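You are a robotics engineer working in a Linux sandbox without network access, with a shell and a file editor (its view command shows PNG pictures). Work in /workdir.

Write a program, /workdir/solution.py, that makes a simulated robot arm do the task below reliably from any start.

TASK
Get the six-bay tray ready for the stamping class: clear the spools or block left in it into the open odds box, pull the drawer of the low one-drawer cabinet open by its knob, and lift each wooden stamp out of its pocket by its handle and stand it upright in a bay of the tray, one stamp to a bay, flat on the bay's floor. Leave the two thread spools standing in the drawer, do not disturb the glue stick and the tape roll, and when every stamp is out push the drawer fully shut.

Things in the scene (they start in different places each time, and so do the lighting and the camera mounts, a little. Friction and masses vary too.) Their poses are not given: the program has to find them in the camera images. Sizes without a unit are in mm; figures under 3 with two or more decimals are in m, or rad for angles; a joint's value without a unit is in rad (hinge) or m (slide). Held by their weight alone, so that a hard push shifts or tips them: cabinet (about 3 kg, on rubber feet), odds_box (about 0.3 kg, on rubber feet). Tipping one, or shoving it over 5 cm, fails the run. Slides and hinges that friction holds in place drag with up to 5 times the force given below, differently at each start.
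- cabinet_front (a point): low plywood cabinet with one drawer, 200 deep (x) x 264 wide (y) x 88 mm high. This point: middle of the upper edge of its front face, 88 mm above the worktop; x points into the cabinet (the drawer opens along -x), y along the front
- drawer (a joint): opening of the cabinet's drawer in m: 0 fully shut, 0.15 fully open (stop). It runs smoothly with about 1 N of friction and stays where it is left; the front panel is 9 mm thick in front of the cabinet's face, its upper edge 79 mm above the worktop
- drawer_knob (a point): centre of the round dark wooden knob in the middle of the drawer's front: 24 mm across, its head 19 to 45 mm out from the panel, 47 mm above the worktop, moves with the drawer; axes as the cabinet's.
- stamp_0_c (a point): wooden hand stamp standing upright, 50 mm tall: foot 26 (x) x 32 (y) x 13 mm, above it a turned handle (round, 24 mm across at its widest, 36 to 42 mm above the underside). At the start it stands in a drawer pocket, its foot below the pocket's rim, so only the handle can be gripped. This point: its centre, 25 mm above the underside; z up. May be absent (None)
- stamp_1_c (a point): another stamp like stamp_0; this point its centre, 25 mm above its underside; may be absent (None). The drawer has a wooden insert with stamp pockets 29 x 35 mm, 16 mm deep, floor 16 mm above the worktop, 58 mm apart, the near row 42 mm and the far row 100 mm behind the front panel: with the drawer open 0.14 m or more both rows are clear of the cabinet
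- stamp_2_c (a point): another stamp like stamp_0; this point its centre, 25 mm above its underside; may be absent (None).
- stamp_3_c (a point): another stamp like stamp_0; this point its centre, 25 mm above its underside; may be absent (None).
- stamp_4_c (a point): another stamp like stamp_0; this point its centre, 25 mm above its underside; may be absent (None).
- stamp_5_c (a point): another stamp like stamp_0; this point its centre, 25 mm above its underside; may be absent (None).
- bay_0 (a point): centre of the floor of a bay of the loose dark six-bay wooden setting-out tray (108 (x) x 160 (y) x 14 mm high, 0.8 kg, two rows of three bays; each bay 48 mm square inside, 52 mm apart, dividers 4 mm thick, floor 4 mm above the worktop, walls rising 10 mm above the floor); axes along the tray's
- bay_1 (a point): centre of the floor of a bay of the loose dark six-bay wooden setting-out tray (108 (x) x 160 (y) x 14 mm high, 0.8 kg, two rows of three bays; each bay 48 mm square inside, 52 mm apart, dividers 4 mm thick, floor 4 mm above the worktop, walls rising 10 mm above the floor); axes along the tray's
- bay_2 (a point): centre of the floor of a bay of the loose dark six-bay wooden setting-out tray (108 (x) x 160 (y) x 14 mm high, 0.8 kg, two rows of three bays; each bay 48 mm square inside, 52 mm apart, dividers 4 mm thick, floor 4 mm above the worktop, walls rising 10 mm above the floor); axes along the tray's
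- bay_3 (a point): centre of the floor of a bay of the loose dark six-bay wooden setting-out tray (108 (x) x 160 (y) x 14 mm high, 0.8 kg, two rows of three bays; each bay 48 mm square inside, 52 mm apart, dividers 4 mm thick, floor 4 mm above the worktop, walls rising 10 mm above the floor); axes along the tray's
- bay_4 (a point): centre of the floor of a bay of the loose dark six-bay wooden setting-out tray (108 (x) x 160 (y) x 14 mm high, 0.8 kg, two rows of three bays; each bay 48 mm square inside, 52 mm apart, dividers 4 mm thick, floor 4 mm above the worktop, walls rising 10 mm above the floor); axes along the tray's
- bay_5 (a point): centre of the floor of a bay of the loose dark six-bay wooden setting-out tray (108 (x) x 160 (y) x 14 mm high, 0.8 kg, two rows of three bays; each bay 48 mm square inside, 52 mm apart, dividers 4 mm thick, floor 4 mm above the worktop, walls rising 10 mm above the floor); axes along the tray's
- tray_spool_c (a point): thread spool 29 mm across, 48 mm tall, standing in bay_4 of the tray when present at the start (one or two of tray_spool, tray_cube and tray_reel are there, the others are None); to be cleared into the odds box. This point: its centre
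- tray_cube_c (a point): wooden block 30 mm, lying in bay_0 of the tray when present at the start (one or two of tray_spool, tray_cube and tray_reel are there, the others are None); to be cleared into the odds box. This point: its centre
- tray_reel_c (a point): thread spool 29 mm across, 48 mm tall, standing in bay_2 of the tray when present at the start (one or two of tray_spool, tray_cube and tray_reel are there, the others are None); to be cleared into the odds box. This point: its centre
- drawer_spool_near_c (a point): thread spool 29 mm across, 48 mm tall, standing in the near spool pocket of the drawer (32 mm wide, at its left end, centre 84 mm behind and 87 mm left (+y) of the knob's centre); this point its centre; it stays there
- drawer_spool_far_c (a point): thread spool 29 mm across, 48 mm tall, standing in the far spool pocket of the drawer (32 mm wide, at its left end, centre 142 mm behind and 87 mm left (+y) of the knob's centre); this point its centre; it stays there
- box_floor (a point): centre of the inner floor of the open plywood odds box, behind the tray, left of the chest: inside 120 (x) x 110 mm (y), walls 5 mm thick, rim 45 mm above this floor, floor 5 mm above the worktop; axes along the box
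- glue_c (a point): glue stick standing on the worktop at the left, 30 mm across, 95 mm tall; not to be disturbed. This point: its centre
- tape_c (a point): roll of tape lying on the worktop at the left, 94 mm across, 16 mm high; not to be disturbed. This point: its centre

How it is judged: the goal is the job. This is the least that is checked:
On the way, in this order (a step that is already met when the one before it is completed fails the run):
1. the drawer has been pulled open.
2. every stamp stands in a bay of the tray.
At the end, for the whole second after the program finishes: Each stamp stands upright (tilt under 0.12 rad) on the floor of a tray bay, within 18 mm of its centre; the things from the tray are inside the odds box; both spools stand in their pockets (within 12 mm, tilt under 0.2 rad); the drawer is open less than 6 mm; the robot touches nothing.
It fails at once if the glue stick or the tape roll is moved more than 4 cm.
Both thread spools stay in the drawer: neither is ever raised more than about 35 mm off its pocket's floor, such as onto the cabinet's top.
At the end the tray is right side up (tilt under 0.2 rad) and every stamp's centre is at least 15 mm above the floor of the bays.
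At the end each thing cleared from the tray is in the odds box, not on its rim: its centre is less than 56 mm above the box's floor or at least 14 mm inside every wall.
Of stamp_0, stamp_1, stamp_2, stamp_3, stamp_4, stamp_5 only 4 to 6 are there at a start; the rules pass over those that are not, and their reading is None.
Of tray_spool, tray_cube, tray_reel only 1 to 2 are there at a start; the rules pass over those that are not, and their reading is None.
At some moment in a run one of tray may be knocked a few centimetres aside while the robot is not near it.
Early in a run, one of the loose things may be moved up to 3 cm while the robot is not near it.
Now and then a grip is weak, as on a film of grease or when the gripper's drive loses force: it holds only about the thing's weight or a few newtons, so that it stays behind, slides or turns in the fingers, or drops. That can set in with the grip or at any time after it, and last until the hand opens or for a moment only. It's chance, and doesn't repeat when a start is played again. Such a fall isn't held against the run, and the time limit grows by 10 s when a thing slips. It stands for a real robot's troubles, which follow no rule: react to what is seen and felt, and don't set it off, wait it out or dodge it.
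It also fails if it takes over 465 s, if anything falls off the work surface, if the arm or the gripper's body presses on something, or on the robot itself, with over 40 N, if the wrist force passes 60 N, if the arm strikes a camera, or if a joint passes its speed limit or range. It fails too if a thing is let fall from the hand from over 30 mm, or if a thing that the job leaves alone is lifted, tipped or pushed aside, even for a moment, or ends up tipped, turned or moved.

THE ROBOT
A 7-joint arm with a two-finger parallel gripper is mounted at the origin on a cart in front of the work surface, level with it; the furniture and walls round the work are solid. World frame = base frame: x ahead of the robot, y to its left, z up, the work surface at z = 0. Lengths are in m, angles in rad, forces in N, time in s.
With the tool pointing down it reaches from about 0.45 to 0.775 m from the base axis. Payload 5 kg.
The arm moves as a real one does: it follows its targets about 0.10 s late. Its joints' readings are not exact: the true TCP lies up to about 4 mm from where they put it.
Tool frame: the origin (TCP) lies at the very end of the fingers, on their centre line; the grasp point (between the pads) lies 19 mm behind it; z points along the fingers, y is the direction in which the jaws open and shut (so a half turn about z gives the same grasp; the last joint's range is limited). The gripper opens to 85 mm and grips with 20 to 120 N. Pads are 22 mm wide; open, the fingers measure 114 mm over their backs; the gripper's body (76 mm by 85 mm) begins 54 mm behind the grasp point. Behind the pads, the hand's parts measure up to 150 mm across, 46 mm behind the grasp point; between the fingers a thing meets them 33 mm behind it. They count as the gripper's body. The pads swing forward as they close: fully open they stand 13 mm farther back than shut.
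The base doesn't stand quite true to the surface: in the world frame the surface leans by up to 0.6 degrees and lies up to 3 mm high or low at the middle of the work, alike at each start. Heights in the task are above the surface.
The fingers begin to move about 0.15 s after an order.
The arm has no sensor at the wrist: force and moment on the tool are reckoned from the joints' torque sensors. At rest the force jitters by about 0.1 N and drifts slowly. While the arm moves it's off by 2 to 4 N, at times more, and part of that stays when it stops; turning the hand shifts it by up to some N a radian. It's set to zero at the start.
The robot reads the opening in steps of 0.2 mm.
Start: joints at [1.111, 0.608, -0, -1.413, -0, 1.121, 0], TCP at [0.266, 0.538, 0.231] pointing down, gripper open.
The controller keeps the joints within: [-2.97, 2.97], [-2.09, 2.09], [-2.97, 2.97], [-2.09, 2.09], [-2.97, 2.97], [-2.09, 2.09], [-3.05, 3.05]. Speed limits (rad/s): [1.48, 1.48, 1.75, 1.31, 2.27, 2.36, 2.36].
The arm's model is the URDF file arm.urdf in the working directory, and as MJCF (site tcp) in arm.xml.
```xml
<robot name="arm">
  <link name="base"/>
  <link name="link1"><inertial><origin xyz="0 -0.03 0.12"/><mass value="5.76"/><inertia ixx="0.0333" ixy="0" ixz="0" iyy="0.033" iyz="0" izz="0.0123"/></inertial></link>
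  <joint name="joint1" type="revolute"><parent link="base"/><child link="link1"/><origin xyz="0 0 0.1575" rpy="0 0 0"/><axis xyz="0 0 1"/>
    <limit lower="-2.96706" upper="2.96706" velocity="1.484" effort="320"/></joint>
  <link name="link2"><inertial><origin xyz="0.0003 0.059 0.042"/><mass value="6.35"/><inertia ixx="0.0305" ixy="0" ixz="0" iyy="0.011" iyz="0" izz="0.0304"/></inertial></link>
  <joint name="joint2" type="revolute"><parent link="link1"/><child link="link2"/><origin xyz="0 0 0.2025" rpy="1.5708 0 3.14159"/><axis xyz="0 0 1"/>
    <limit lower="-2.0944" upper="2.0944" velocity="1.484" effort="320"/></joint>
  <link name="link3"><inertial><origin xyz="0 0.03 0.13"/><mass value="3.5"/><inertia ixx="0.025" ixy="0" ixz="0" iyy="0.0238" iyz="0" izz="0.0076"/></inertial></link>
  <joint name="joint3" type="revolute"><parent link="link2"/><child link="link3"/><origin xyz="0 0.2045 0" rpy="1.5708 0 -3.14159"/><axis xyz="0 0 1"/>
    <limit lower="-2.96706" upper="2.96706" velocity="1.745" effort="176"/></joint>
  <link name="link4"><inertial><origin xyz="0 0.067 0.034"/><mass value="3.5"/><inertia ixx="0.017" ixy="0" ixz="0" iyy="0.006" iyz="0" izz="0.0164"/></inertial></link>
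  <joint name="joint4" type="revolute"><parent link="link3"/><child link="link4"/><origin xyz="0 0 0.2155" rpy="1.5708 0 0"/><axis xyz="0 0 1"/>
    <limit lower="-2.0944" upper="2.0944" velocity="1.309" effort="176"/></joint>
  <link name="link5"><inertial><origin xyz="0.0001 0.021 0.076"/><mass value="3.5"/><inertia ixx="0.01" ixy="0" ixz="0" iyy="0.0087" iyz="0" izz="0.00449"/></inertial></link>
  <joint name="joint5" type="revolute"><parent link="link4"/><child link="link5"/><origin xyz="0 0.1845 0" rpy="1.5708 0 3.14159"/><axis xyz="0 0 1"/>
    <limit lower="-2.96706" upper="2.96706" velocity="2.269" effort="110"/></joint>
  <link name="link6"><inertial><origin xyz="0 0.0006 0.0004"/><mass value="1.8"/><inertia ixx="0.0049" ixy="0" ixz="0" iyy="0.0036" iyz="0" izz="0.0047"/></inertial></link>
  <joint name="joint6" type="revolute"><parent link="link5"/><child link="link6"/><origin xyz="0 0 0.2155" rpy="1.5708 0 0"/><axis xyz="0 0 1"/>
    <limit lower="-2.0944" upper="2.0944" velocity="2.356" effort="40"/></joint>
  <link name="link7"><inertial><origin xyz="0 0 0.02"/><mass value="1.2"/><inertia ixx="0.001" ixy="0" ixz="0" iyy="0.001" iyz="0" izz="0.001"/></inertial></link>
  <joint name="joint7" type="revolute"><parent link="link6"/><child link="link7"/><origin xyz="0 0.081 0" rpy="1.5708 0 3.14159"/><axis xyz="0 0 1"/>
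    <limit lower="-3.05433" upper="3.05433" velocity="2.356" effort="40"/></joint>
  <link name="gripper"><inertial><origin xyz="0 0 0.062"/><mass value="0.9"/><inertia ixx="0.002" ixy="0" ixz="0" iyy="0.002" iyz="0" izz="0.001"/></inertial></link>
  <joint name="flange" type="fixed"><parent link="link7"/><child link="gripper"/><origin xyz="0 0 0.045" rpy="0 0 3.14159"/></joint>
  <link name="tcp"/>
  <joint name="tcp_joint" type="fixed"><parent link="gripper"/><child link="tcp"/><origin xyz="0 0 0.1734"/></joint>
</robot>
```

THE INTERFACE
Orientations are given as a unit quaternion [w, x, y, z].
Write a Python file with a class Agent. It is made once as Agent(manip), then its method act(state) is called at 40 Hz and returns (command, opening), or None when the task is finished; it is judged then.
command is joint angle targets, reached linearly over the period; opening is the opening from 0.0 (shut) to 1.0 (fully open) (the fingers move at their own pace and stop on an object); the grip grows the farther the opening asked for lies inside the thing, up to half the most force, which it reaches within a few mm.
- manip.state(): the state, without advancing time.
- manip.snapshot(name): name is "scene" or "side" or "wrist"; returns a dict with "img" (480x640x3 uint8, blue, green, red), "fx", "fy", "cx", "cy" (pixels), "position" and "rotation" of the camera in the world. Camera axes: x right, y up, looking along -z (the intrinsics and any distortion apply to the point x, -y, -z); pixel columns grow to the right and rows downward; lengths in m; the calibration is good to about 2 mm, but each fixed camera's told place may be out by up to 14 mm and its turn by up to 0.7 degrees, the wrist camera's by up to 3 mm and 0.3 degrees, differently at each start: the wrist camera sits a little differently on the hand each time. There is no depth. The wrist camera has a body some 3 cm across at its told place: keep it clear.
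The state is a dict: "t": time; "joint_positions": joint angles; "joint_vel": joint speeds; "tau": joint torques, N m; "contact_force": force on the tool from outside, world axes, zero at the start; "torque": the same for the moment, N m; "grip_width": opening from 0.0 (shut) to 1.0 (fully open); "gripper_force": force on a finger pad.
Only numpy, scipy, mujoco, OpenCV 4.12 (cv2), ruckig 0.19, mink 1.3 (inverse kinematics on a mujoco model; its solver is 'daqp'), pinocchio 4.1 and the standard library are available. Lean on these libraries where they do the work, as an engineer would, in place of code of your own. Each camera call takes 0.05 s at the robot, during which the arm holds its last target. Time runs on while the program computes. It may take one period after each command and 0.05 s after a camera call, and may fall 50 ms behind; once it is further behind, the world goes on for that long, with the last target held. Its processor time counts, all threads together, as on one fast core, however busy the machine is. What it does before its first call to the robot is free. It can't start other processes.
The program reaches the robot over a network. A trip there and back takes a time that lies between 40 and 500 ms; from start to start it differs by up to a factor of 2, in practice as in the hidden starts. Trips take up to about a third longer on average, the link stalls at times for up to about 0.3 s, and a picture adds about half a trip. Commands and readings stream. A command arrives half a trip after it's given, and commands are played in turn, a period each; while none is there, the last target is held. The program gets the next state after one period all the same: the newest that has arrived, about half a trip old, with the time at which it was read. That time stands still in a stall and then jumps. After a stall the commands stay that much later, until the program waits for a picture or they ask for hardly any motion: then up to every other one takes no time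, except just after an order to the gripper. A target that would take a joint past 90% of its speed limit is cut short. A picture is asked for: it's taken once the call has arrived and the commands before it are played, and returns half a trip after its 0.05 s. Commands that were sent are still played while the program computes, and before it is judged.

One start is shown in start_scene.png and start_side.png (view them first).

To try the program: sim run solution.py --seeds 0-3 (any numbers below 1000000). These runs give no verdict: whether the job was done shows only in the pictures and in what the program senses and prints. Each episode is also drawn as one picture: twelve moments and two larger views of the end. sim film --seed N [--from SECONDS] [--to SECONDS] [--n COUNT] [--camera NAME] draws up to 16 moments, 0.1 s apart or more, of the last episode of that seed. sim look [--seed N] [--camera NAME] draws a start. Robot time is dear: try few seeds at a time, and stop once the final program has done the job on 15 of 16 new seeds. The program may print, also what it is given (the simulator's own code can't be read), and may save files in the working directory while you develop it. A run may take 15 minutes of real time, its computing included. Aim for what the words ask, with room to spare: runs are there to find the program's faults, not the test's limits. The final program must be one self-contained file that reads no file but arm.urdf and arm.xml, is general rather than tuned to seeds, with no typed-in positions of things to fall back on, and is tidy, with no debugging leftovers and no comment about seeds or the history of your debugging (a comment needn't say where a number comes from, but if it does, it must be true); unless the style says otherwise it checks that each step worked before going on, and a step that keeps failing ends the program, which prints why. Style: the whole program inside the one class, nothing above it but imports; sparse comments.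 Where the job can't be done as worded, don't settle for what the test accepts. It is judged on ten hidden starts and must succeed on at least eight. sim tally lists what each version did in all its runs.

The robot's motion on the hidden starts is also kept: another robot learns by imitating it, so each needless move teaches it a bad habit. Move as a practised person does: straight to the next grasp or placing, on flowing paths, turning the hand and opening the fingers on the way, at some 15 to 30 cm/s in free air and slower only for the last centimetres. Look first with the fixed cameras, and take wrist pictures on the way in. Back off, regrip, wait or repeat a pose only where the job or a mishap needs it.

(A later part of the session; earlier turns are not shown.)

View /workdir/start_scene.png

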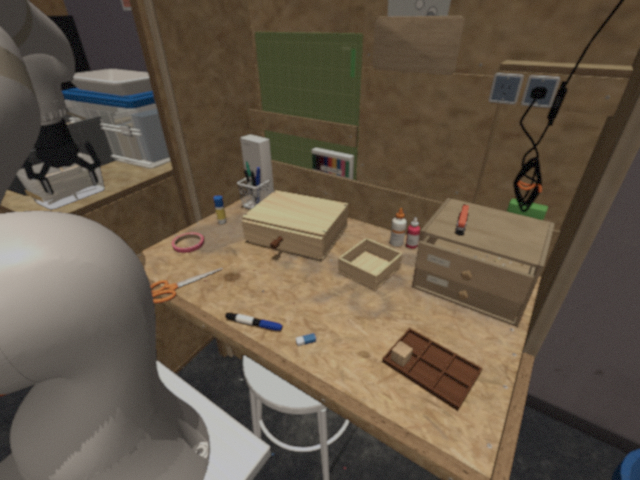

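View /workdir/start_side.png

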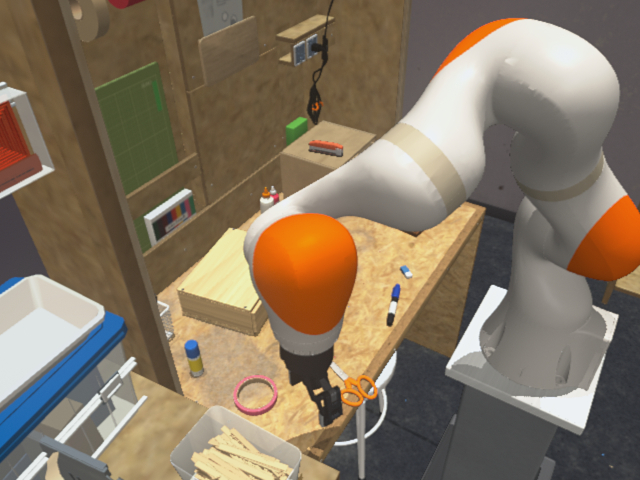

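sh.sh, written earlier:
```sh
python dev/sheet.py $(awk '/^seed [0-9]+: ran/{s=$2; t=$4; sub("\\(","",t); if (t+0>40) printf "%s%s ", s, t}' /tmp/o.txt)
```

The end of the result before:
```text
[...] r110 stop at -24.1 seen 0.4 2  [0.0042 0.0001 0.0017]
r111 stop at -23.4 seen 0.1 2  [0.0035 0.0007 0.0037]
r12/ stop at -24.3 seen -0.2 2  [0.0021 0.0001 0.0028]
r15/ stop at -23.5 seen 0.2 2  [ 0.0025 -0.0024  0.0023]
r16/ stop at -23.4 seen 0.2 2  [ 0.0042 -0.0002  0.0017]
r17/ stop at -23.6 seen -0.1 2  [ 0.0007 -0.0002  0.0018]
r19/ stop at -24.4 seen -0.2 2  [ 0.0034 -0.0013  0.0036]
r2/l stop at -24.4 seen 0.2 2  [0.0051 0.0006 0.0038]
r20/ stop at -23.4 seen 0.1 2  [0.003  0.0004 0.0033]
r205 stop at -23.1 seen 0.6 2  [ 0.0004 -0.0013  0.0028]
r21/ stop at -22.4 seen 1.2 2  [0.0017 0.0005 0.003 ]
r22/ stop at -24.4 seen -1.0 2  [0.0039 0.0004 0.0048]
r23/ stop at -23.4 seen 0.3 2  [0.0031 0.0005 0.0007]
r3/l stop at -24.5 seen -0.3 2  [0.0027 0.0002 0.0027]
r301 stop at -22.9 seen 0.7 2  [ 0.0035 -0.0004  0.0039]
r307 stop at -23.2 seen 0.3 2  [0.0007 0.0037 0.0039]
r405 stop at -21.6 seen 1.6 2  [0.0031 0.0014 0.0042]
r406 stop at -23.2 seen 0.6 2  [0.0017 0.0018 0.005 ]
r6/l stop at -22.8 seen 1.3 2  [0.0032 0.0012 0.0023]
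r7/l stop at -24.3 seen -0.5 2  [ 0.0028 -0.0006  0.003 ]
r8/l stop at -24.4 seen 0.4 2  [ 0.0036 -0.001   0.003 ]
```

```bash
cd /workdir; md5sum solution.py; sim run solution.py --seeds 600,700-703 | tee /tmp/o.txt | grep -v -e drawn -e printed; bash dev/sh.sh
```

View /workdir/pics/sheet.png

```text
e7453774637258f5d149be45ba8d960c  solution.py
seed 600: ran (74.41 s, 1.0 s of it while the program computed)
  peaks (forces smoothed over 0.04 s; joint_speed as a share of its limit): {'wrist_N': 14.03, 'joint_speed': 0.55}
    Done: 1 in the odds box, 6 stamps in the tray, drawer shut.
seed 700: ran (84.68 s, 1.13 s of it while the program computed)
  peaks (forces smoothed over 0.04 s; joint_speed as a share of its limit): {'wrist_N': 17.2, 'joint_speed': 0.51}
    Done: 2 in the odds box, 5 stamps in the tray, drawer shut.
seed 701: ran (77.36 s, 1.23 s of it while the program computed)
  peaks (forces smoothed over 0.04 s; joint_speed as a share of its limit): {'wrist_N': 11.04, 'joint_speed': 0.55}
    Done: 1 in the odds box, 6 stamps in the tray, drawer shut.
seed 702: ran (72.69 s, 0.99 s of it while the program computed)
  peaks (forces smoothed over 0.04 s; joint_speed as a share of its limit): {'wrist_N': 18.31, 'joint_speed': 0.6}
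    Done: 2 in the odds box, 4 stamps in the tray, drawer shut.
seed 703: ran (76.73 s, 1.11 s of it while the program computed)
  peaks (forces smoothed over 0.04 s; joint_speed as a share of its limit): {'wrist_N': 11.84, 'joint_speed': 0.57}
    Done: 1 in the odds box, 6 stamps in the tray, drawer shut.
5 run
```

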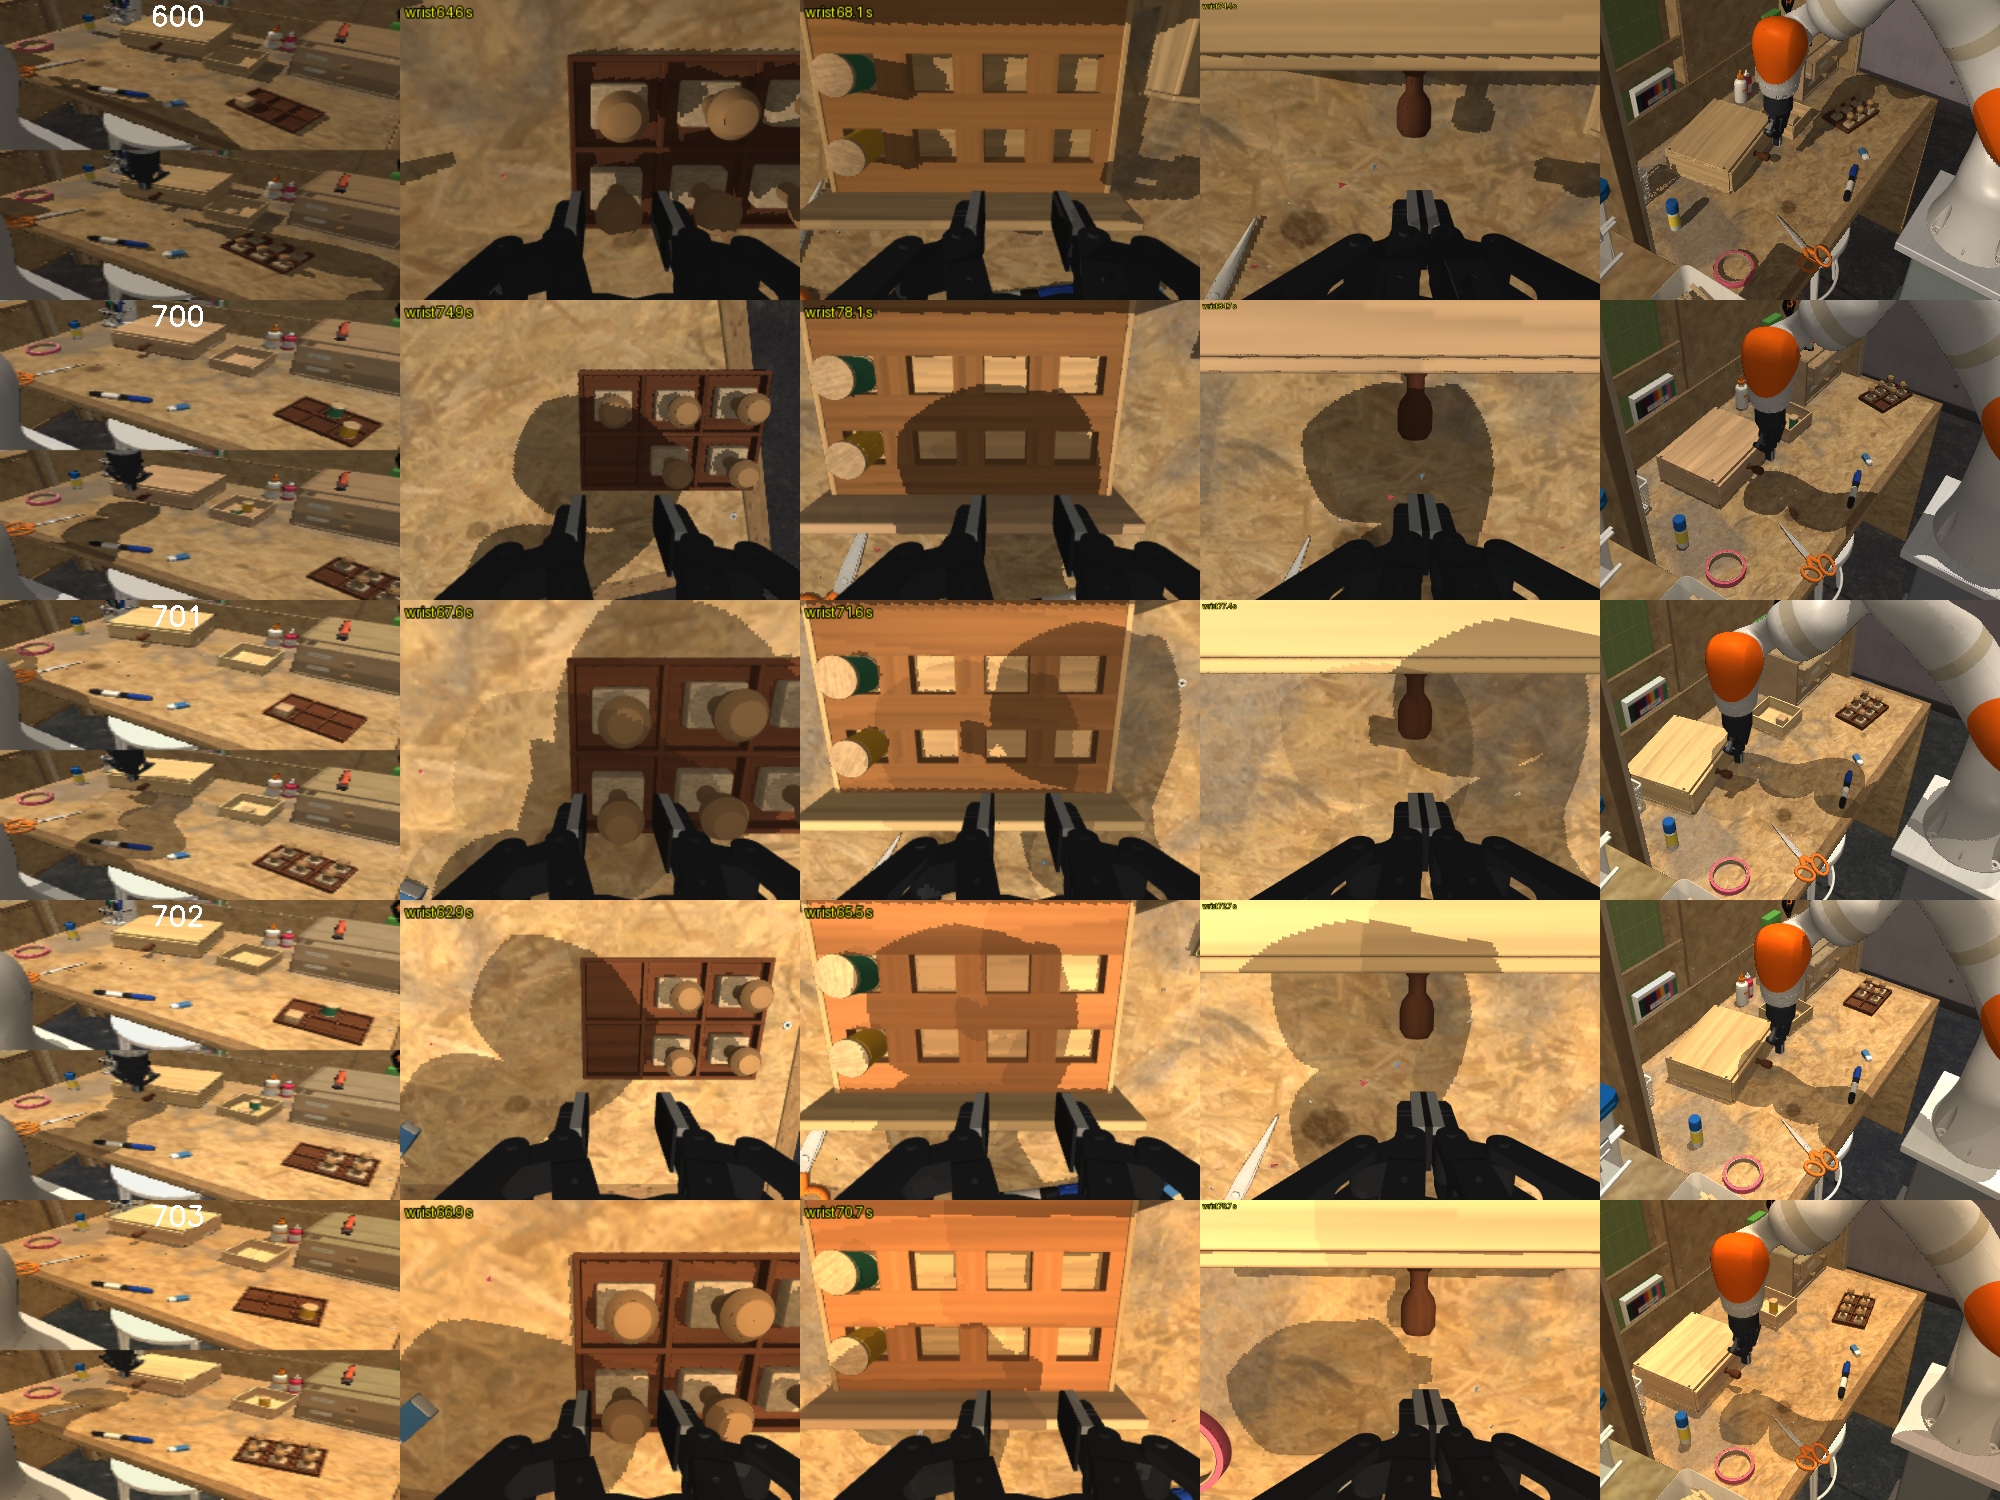

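```bash
cd /workdir; cp $(sim film --seed 700 --from 14 --to 24 --n 16 --camera wrist | awk '{print $2}') pics/a.png; sim run solution.py --seeds 704-707 | tee /tmp/o.txt | grep -v -e drawn -e printed; bash dev/sh.sh
```

View /workdir/pics/a.png

View /workdir/pics/sheet.png

```text
seed 704: ran (77.26 s, 1.31 s of it while the program computed)
  peaks (forces smoothed over 0.04 s; joint_speed as a share of its limit): {'wrist_N': 17.07, 'joint_speed': 0.5}
    Done: 1 in the odds box, 5 stamps in the tray, drawer shut.
seed 705: ran (67.06 s, 1.06 s of it while the program computed)
  peaks (forces smoothed over 0.04 s; joint_speed as a share of its limit): {'wrist_N': 15.72, 'joint_speed': 0.48}
    Done: 1 in the odds box, 5 stamps in the tray, drawer shut.
seed 706: ran (85.63 s, 1.26 s of it while the program computed)
  peaks (forces smoothed over 0.04 s; joint_speed as a share of its limit): {'wrist_N': 12.1, 'joint_speed': 0.47}
    Done: 2 in the odds box, 6 stamps in the tray, drawer shut.
seed 707: ran (71.21 s, 1.19 s of it while the program computed)
  peaks (forces smoothed over 0.04 s; joint_speed as a share of its limit): {'wrist_N': 17.04, 'joint_speed': 0.45}
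    Done: 1 in the odds box, 5 stamps in the tray, drawer shut.
4 run
```

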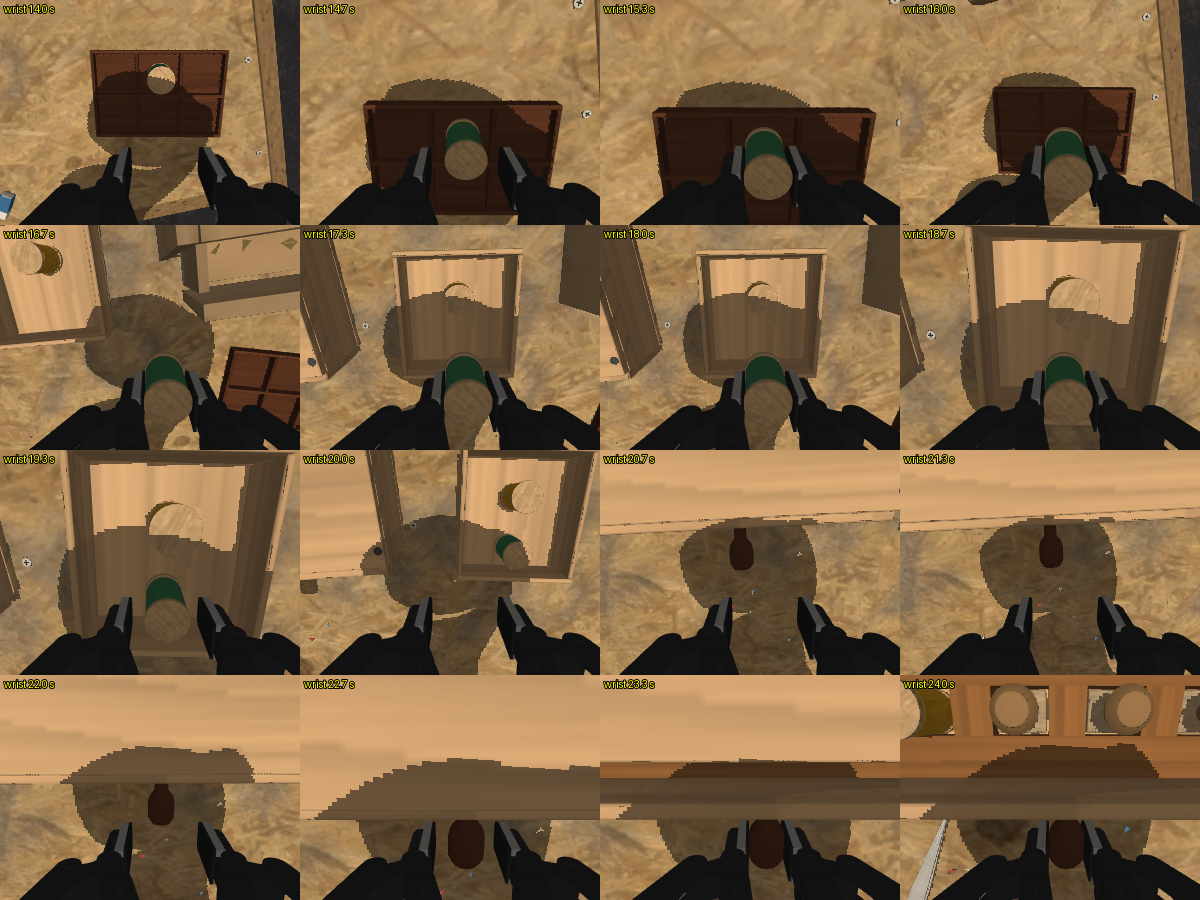

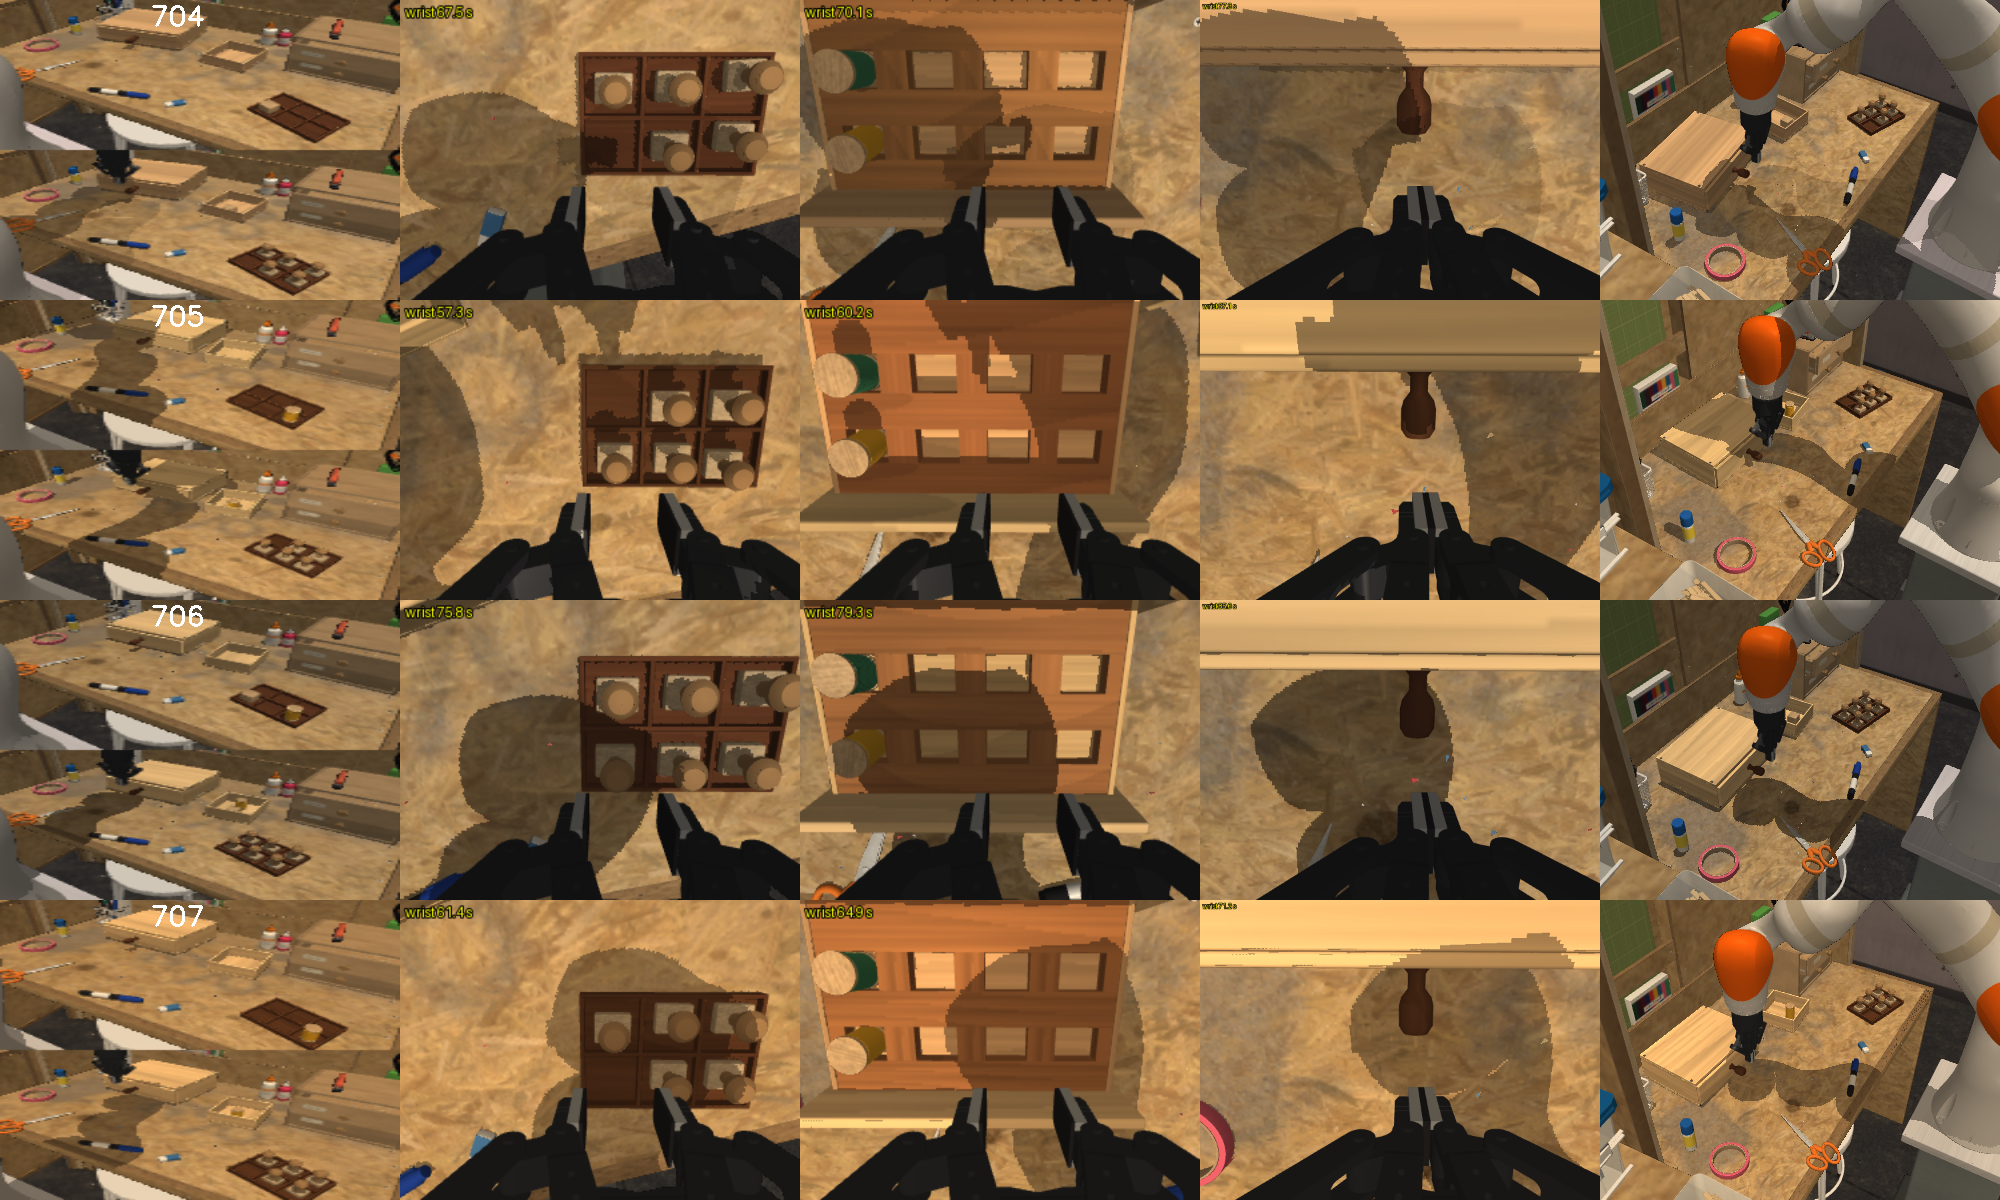

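```bash
cd /workdir; sim run solution.py --seeds 708-711 | tee /tmp/o.txt | grep -v -e drawn -e printed; bash dev/sh.sh
```

View /workdir/pics/sheet.png

```text
seed 708: ran (87.5 s, 1.29 s of it while the program computed)
  peaks (forces smoothed over 0.04 s; joint_speed as a share of its limit): {'wrist_N': 17.75, 'joint_speed': 0.5}
    Done: 2 in the odds box, 5 stamps in the tray, drawer shut.
seed 709: ran (63.68 s, 0.82 s of it while the program computed)
  peaks (forces smoothed over 0.04 s; joint_speed as a share of its limit): {'wrist_N': 16.25, 'joint_speed': 0.46}
    Done: 1 in the odds box, 4 stamps in the tray, drawer shut.
seed 710: ran (82.08 s, 0.97 s of it while the program computed)
  peaks (forces smoothed over 0.04 s; joint_speed as a share of its limit): {'wrist_N': 12.66, 'joint_speed': 0.5}
    Done: 2 in the odds box, 5 stamps in the tray, drawer shut.
seed 711: ran (68.73 s, 1.02 s of it while the program computed)
  peaks (forces smoothed over 0.04 s; joint_speed as a share of its limit): {'wrist_N': 11.56, 'joint_speed': 0.54}
    Done: 1 in the odds box, 5 stamps in the tray, drawer shut.
4 run
```

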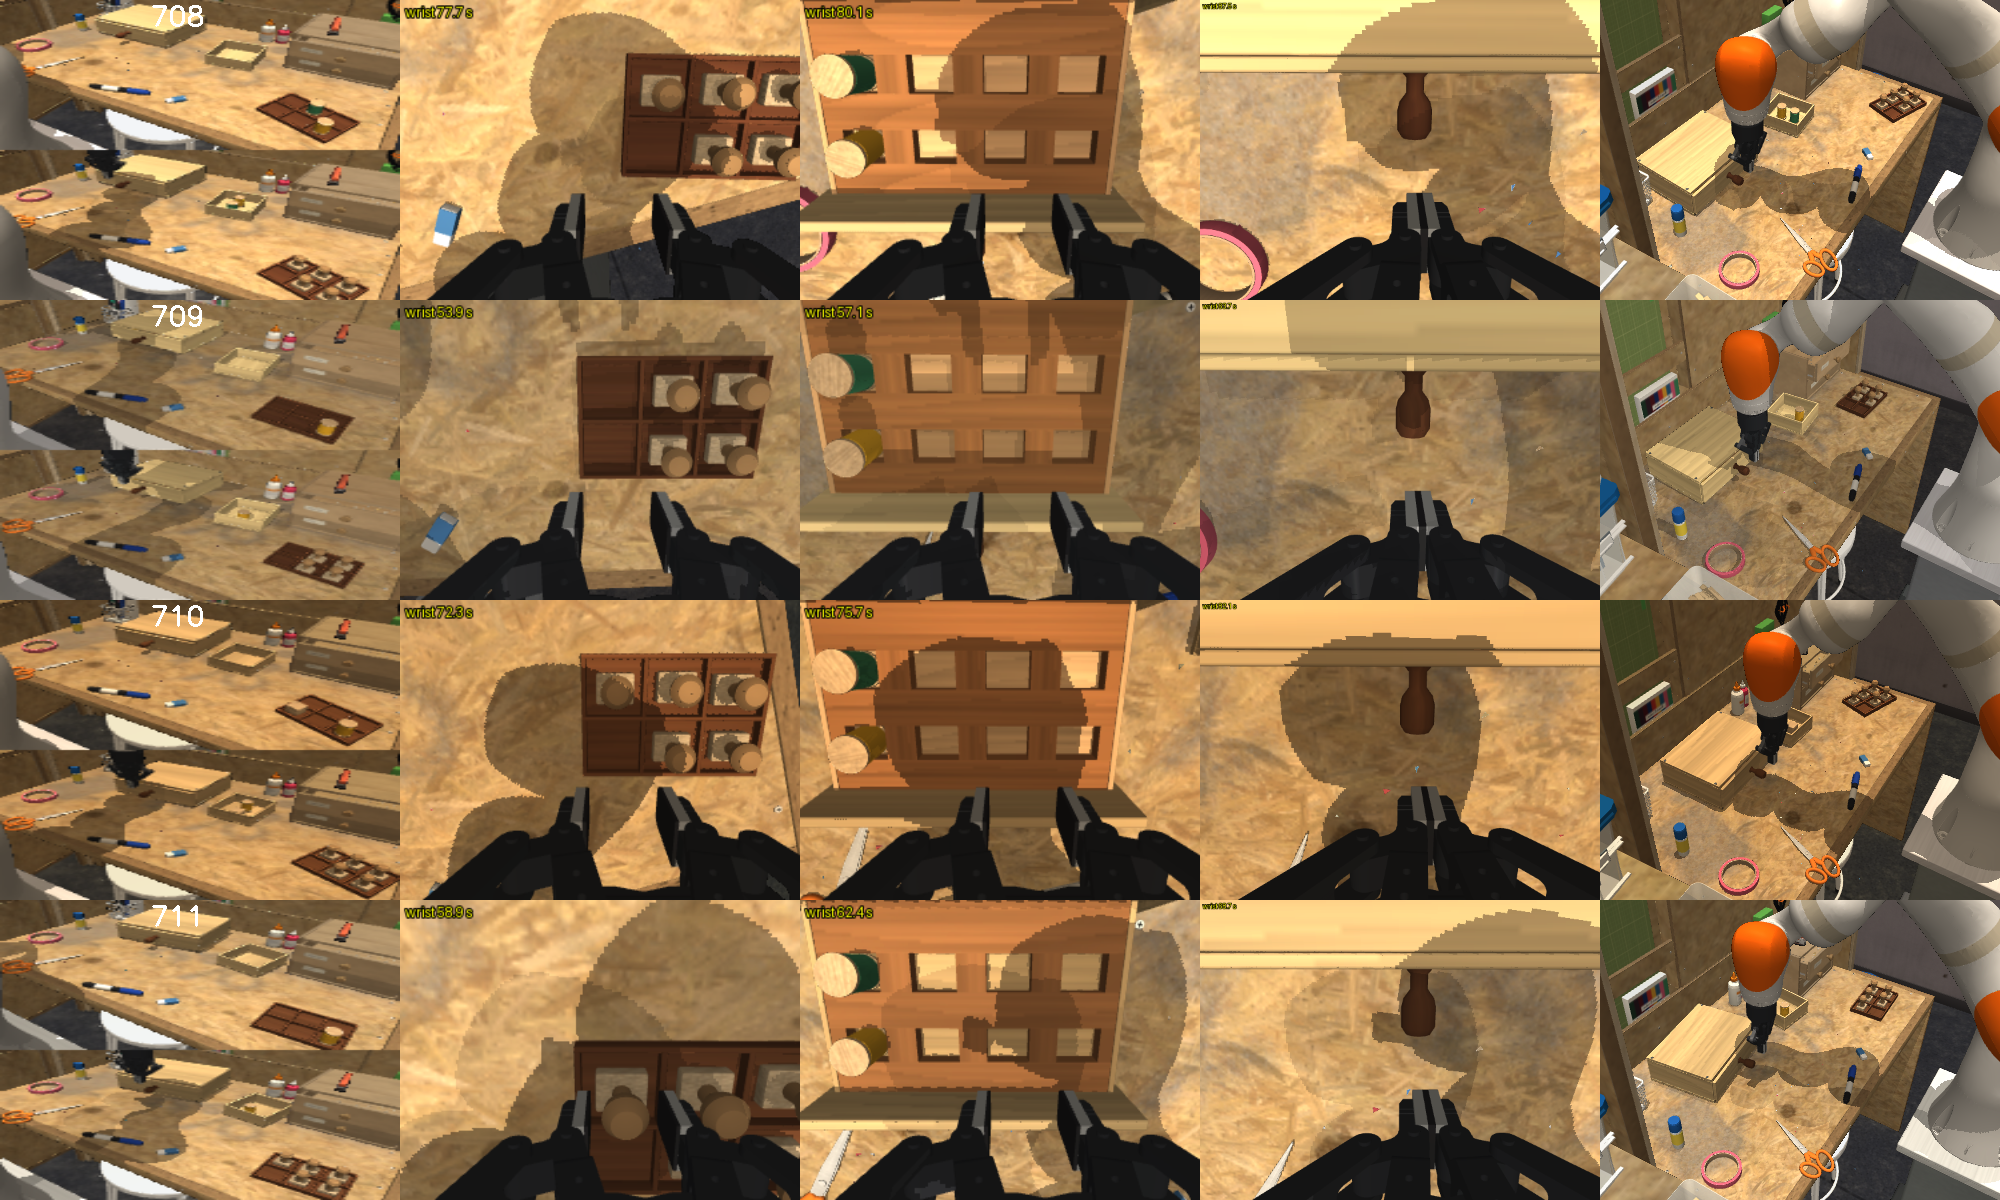

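```bash
cd /workdir; sim run solution.py --seeds 712-715 | tee /tmp/o.txt | grep -v -e drawn -e printed; bash dev/sh.sh; sim tally | tail -22; md5sum solution.py
```

View /workdir/pics/sheet.png

```text
seed 712: ran (67.48 s, 1.21 s of it while the program computed)
  peaks (forces smoothed over 0.04 s; joint_speed as a share of its limit): {'wrist_N': 17.63, 'joint_speed': 0.53}
    Done: 1 in the odds box, 5 stamps in the tray, drawer shut.
seed 713: ran (83.58 s, 1.47 s of it while the program computed)
  peaks (forces smoothed over 0.04 s; joint_speed as a share of its limit): {'wrist_N': 13.77, 'joint_speed': 0.49}
    Done: 2 in the odds box, 6 stamps in the tray, drawer shut.
seed 714: ran (74.58 s, 1.23 s of it while the program computed)
  peaks (forces smoothed over 0.04 s; joint_speed as a share of its limit): {'wrist_N': 25.97, 'joint_speed': 0.55}
    Done: 1 in the odds box, 6 stamps in the tray, drawer shut.
seed 715: ran (85.95 s, 1.38 s of it while the program computed)
  peaks (forces smoothed over 0.04 s; joint_speed as a share of its limit): {'wrist_N': 11.34, 'joint_speed': 0.47}
    Done: 2 in the odds box, 6 stamps in the tray, drawer shut.
4 run
versions 1-24: 98 runs
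version 25, dev/logged.py: 4 runs, on seeds 12,110-111,205; peak wrist force 18 N, highest fall 1 mm, largest shift of a thing to be left alone 0 mm
version 26, solution.py: 8 runs, on seeds 300-307; peak wrist force 62 N, highest fall 2 mm, largest shift of a thing to be left alone 0 mm
version 27, dev/logged.py: 2 runs, on seeds 301,307; peak wrist force 12 N, highest fall 0 mm, largest shift of a thing to be left alone 0 mm
version 28, dev/logged.py: 3 runs, on seeds 301,307,405; peak wrist force 18 N, highest fall 0 mm, largest shift of a thing to be left alone 0 mm
version 29, solution.py: 8 runs, on seeds 400-407; peak wrist force 61 N, highest fall 0 mm, largest shift of a thing to be left alone 0 mm
version 30, dev/logged.py: 1 runs, on seeds 406; peak wrist force 63 N, highest fall 17 mm, largest shift of a thing to be left alone 0 mm
version 31, dev/logged.py: 1 runs, on seeds 406; peak wrist force 61 N, highest fall 0 mm, largest shift of a thing to be left alone 0 mm
version 32, dev/logged.py: 2 runs, on seeds 405-406; peak wrist force 46 N, highest fall 0 mm, largest shift of a thing to be left alone 0 mm
version 33, solution.py: 8 runs, on seeds 500-507; peak wrist force 23 N, highest fall 1 mm, largest shift of a thing to be left alone 0 mm
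version 34, solution.py: 4 runs, on seeds 600-603; peak wrist force 17 N, highest fall 0 mm, largest shift of a thing to be left alone 0 mm
version 35, dev/logged.py: 1 runs, on seeds 600; peak wrist force 12 N, highest fall 0 mm, largest shift of a thing to be left alone 0 mm
version 36, solution.py as it stands: 17 runs, on seeds 600,700-715; peak wrist force 26 N, highest fall 2 mm, largest shift of a thing to be left alone 0 mm
e7453774637258f5d149be45ba8d960c  solution.py
```

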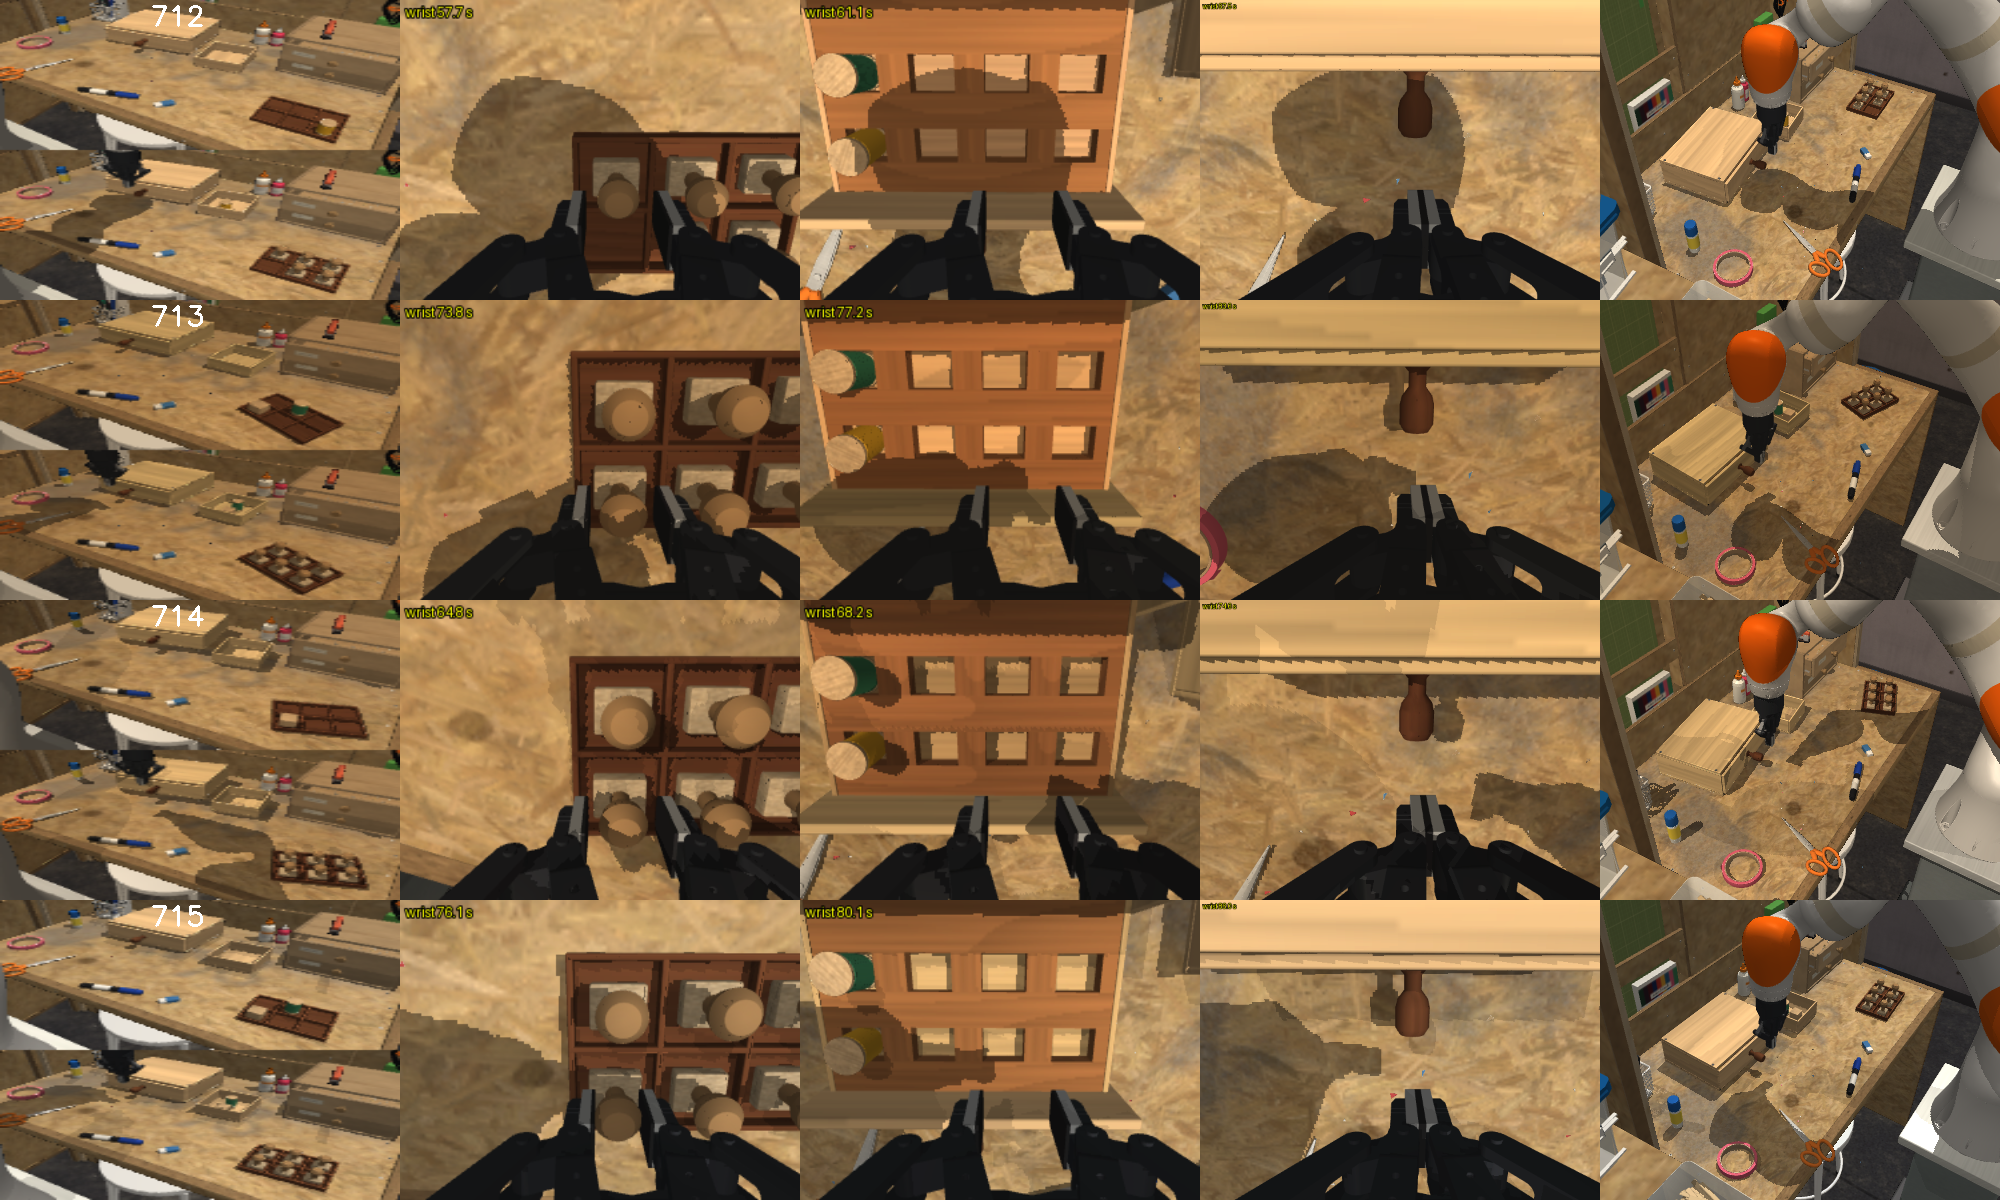

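```bash
cd /workdir; python - <<'E'
import subprocess,cv2,numpy as np,re
ims=[]
for s,T in((702,72.69),(706,85.63),(710,82.08),(713,83.58),(714,74.58),(715,85.95)):
    o=subprocess.run(f'sim film --seed {s} --from {T-9.8:.1f} --to {T-9.8:.1f} --n 1 --camera side',shell=True,capture_output=True,text=True)
    c=cv2.resize(cv2.imread(o.stdout.split()[-1])[150:270,230:380],None,fx=3.5,fy=3.5,interpolation=cv2.INTER_CUBIC); cv2.putText(c,str(s),(5,25),0,.9,(0,255,255),2); ims.append(c)
cv2.imwrite('pics/a.png',np.vstack([np.hstack(ims[:3]),np.hstack(ims[3:])]))
s=open('solution.py').read()
print([m for m in re.findall(r'def (\w+)',s)+re.findall(r'^    ([A-Z_]+)\b',s,re.M) if len(re.findall(r'\b'+m+r'\b',s))<2])
E
grep -n -i -e seed -e debug -e 'print(' -e 'open(' solution.py; wc -l solution.py
```

View /workdir/pics/a.png

```text
['__init__', 'act']
76:            print("Giving up:", reason)
90:        print(f"Done: {len(self.boxed)} in the odds box, {len(self.placed)} stamps in the tray, drawer shut.")
985 solution.py
```

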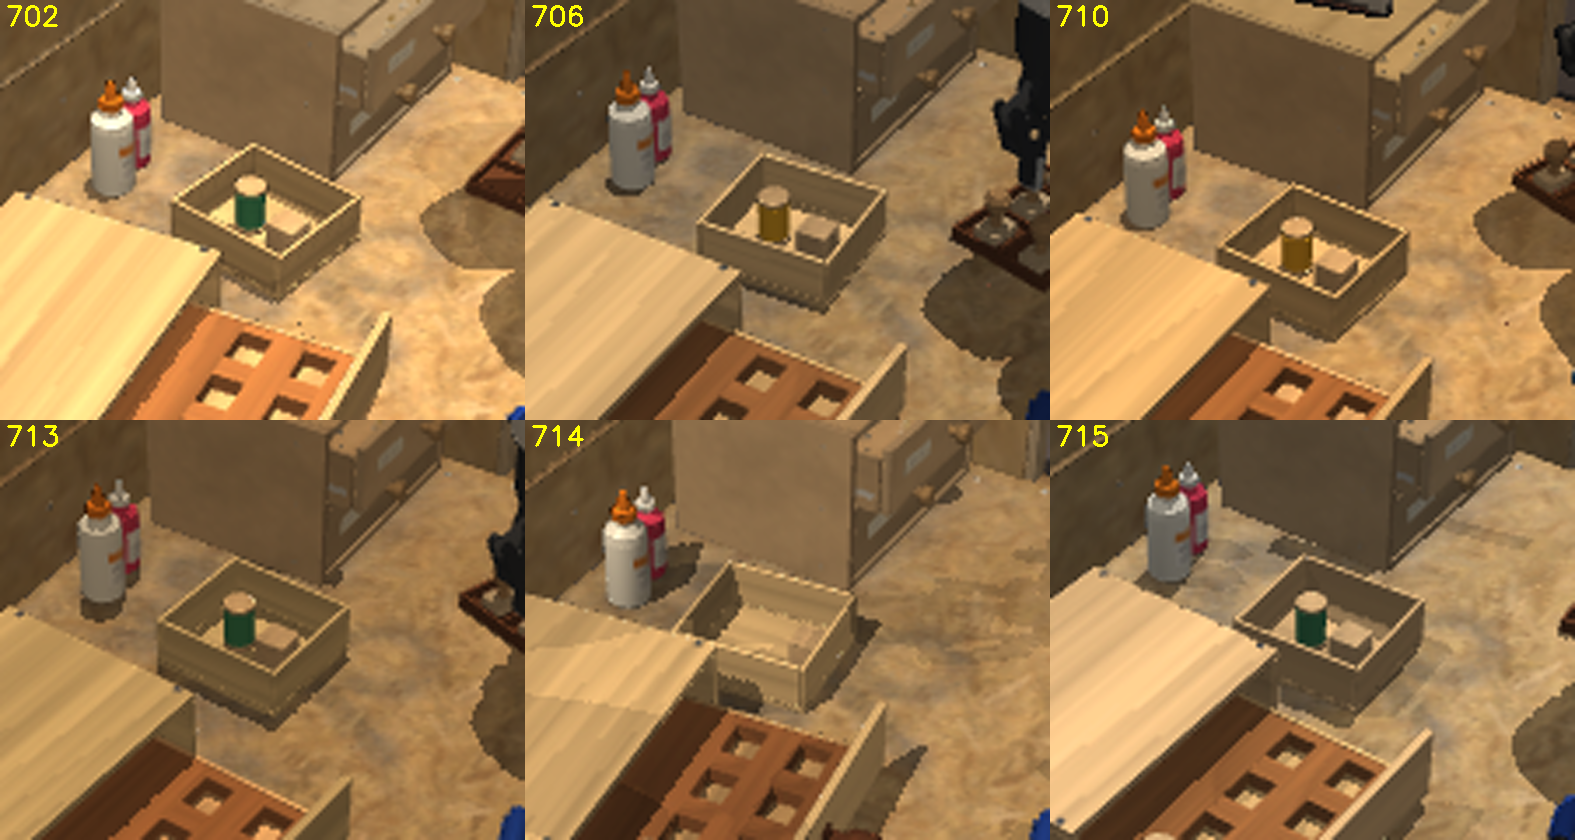

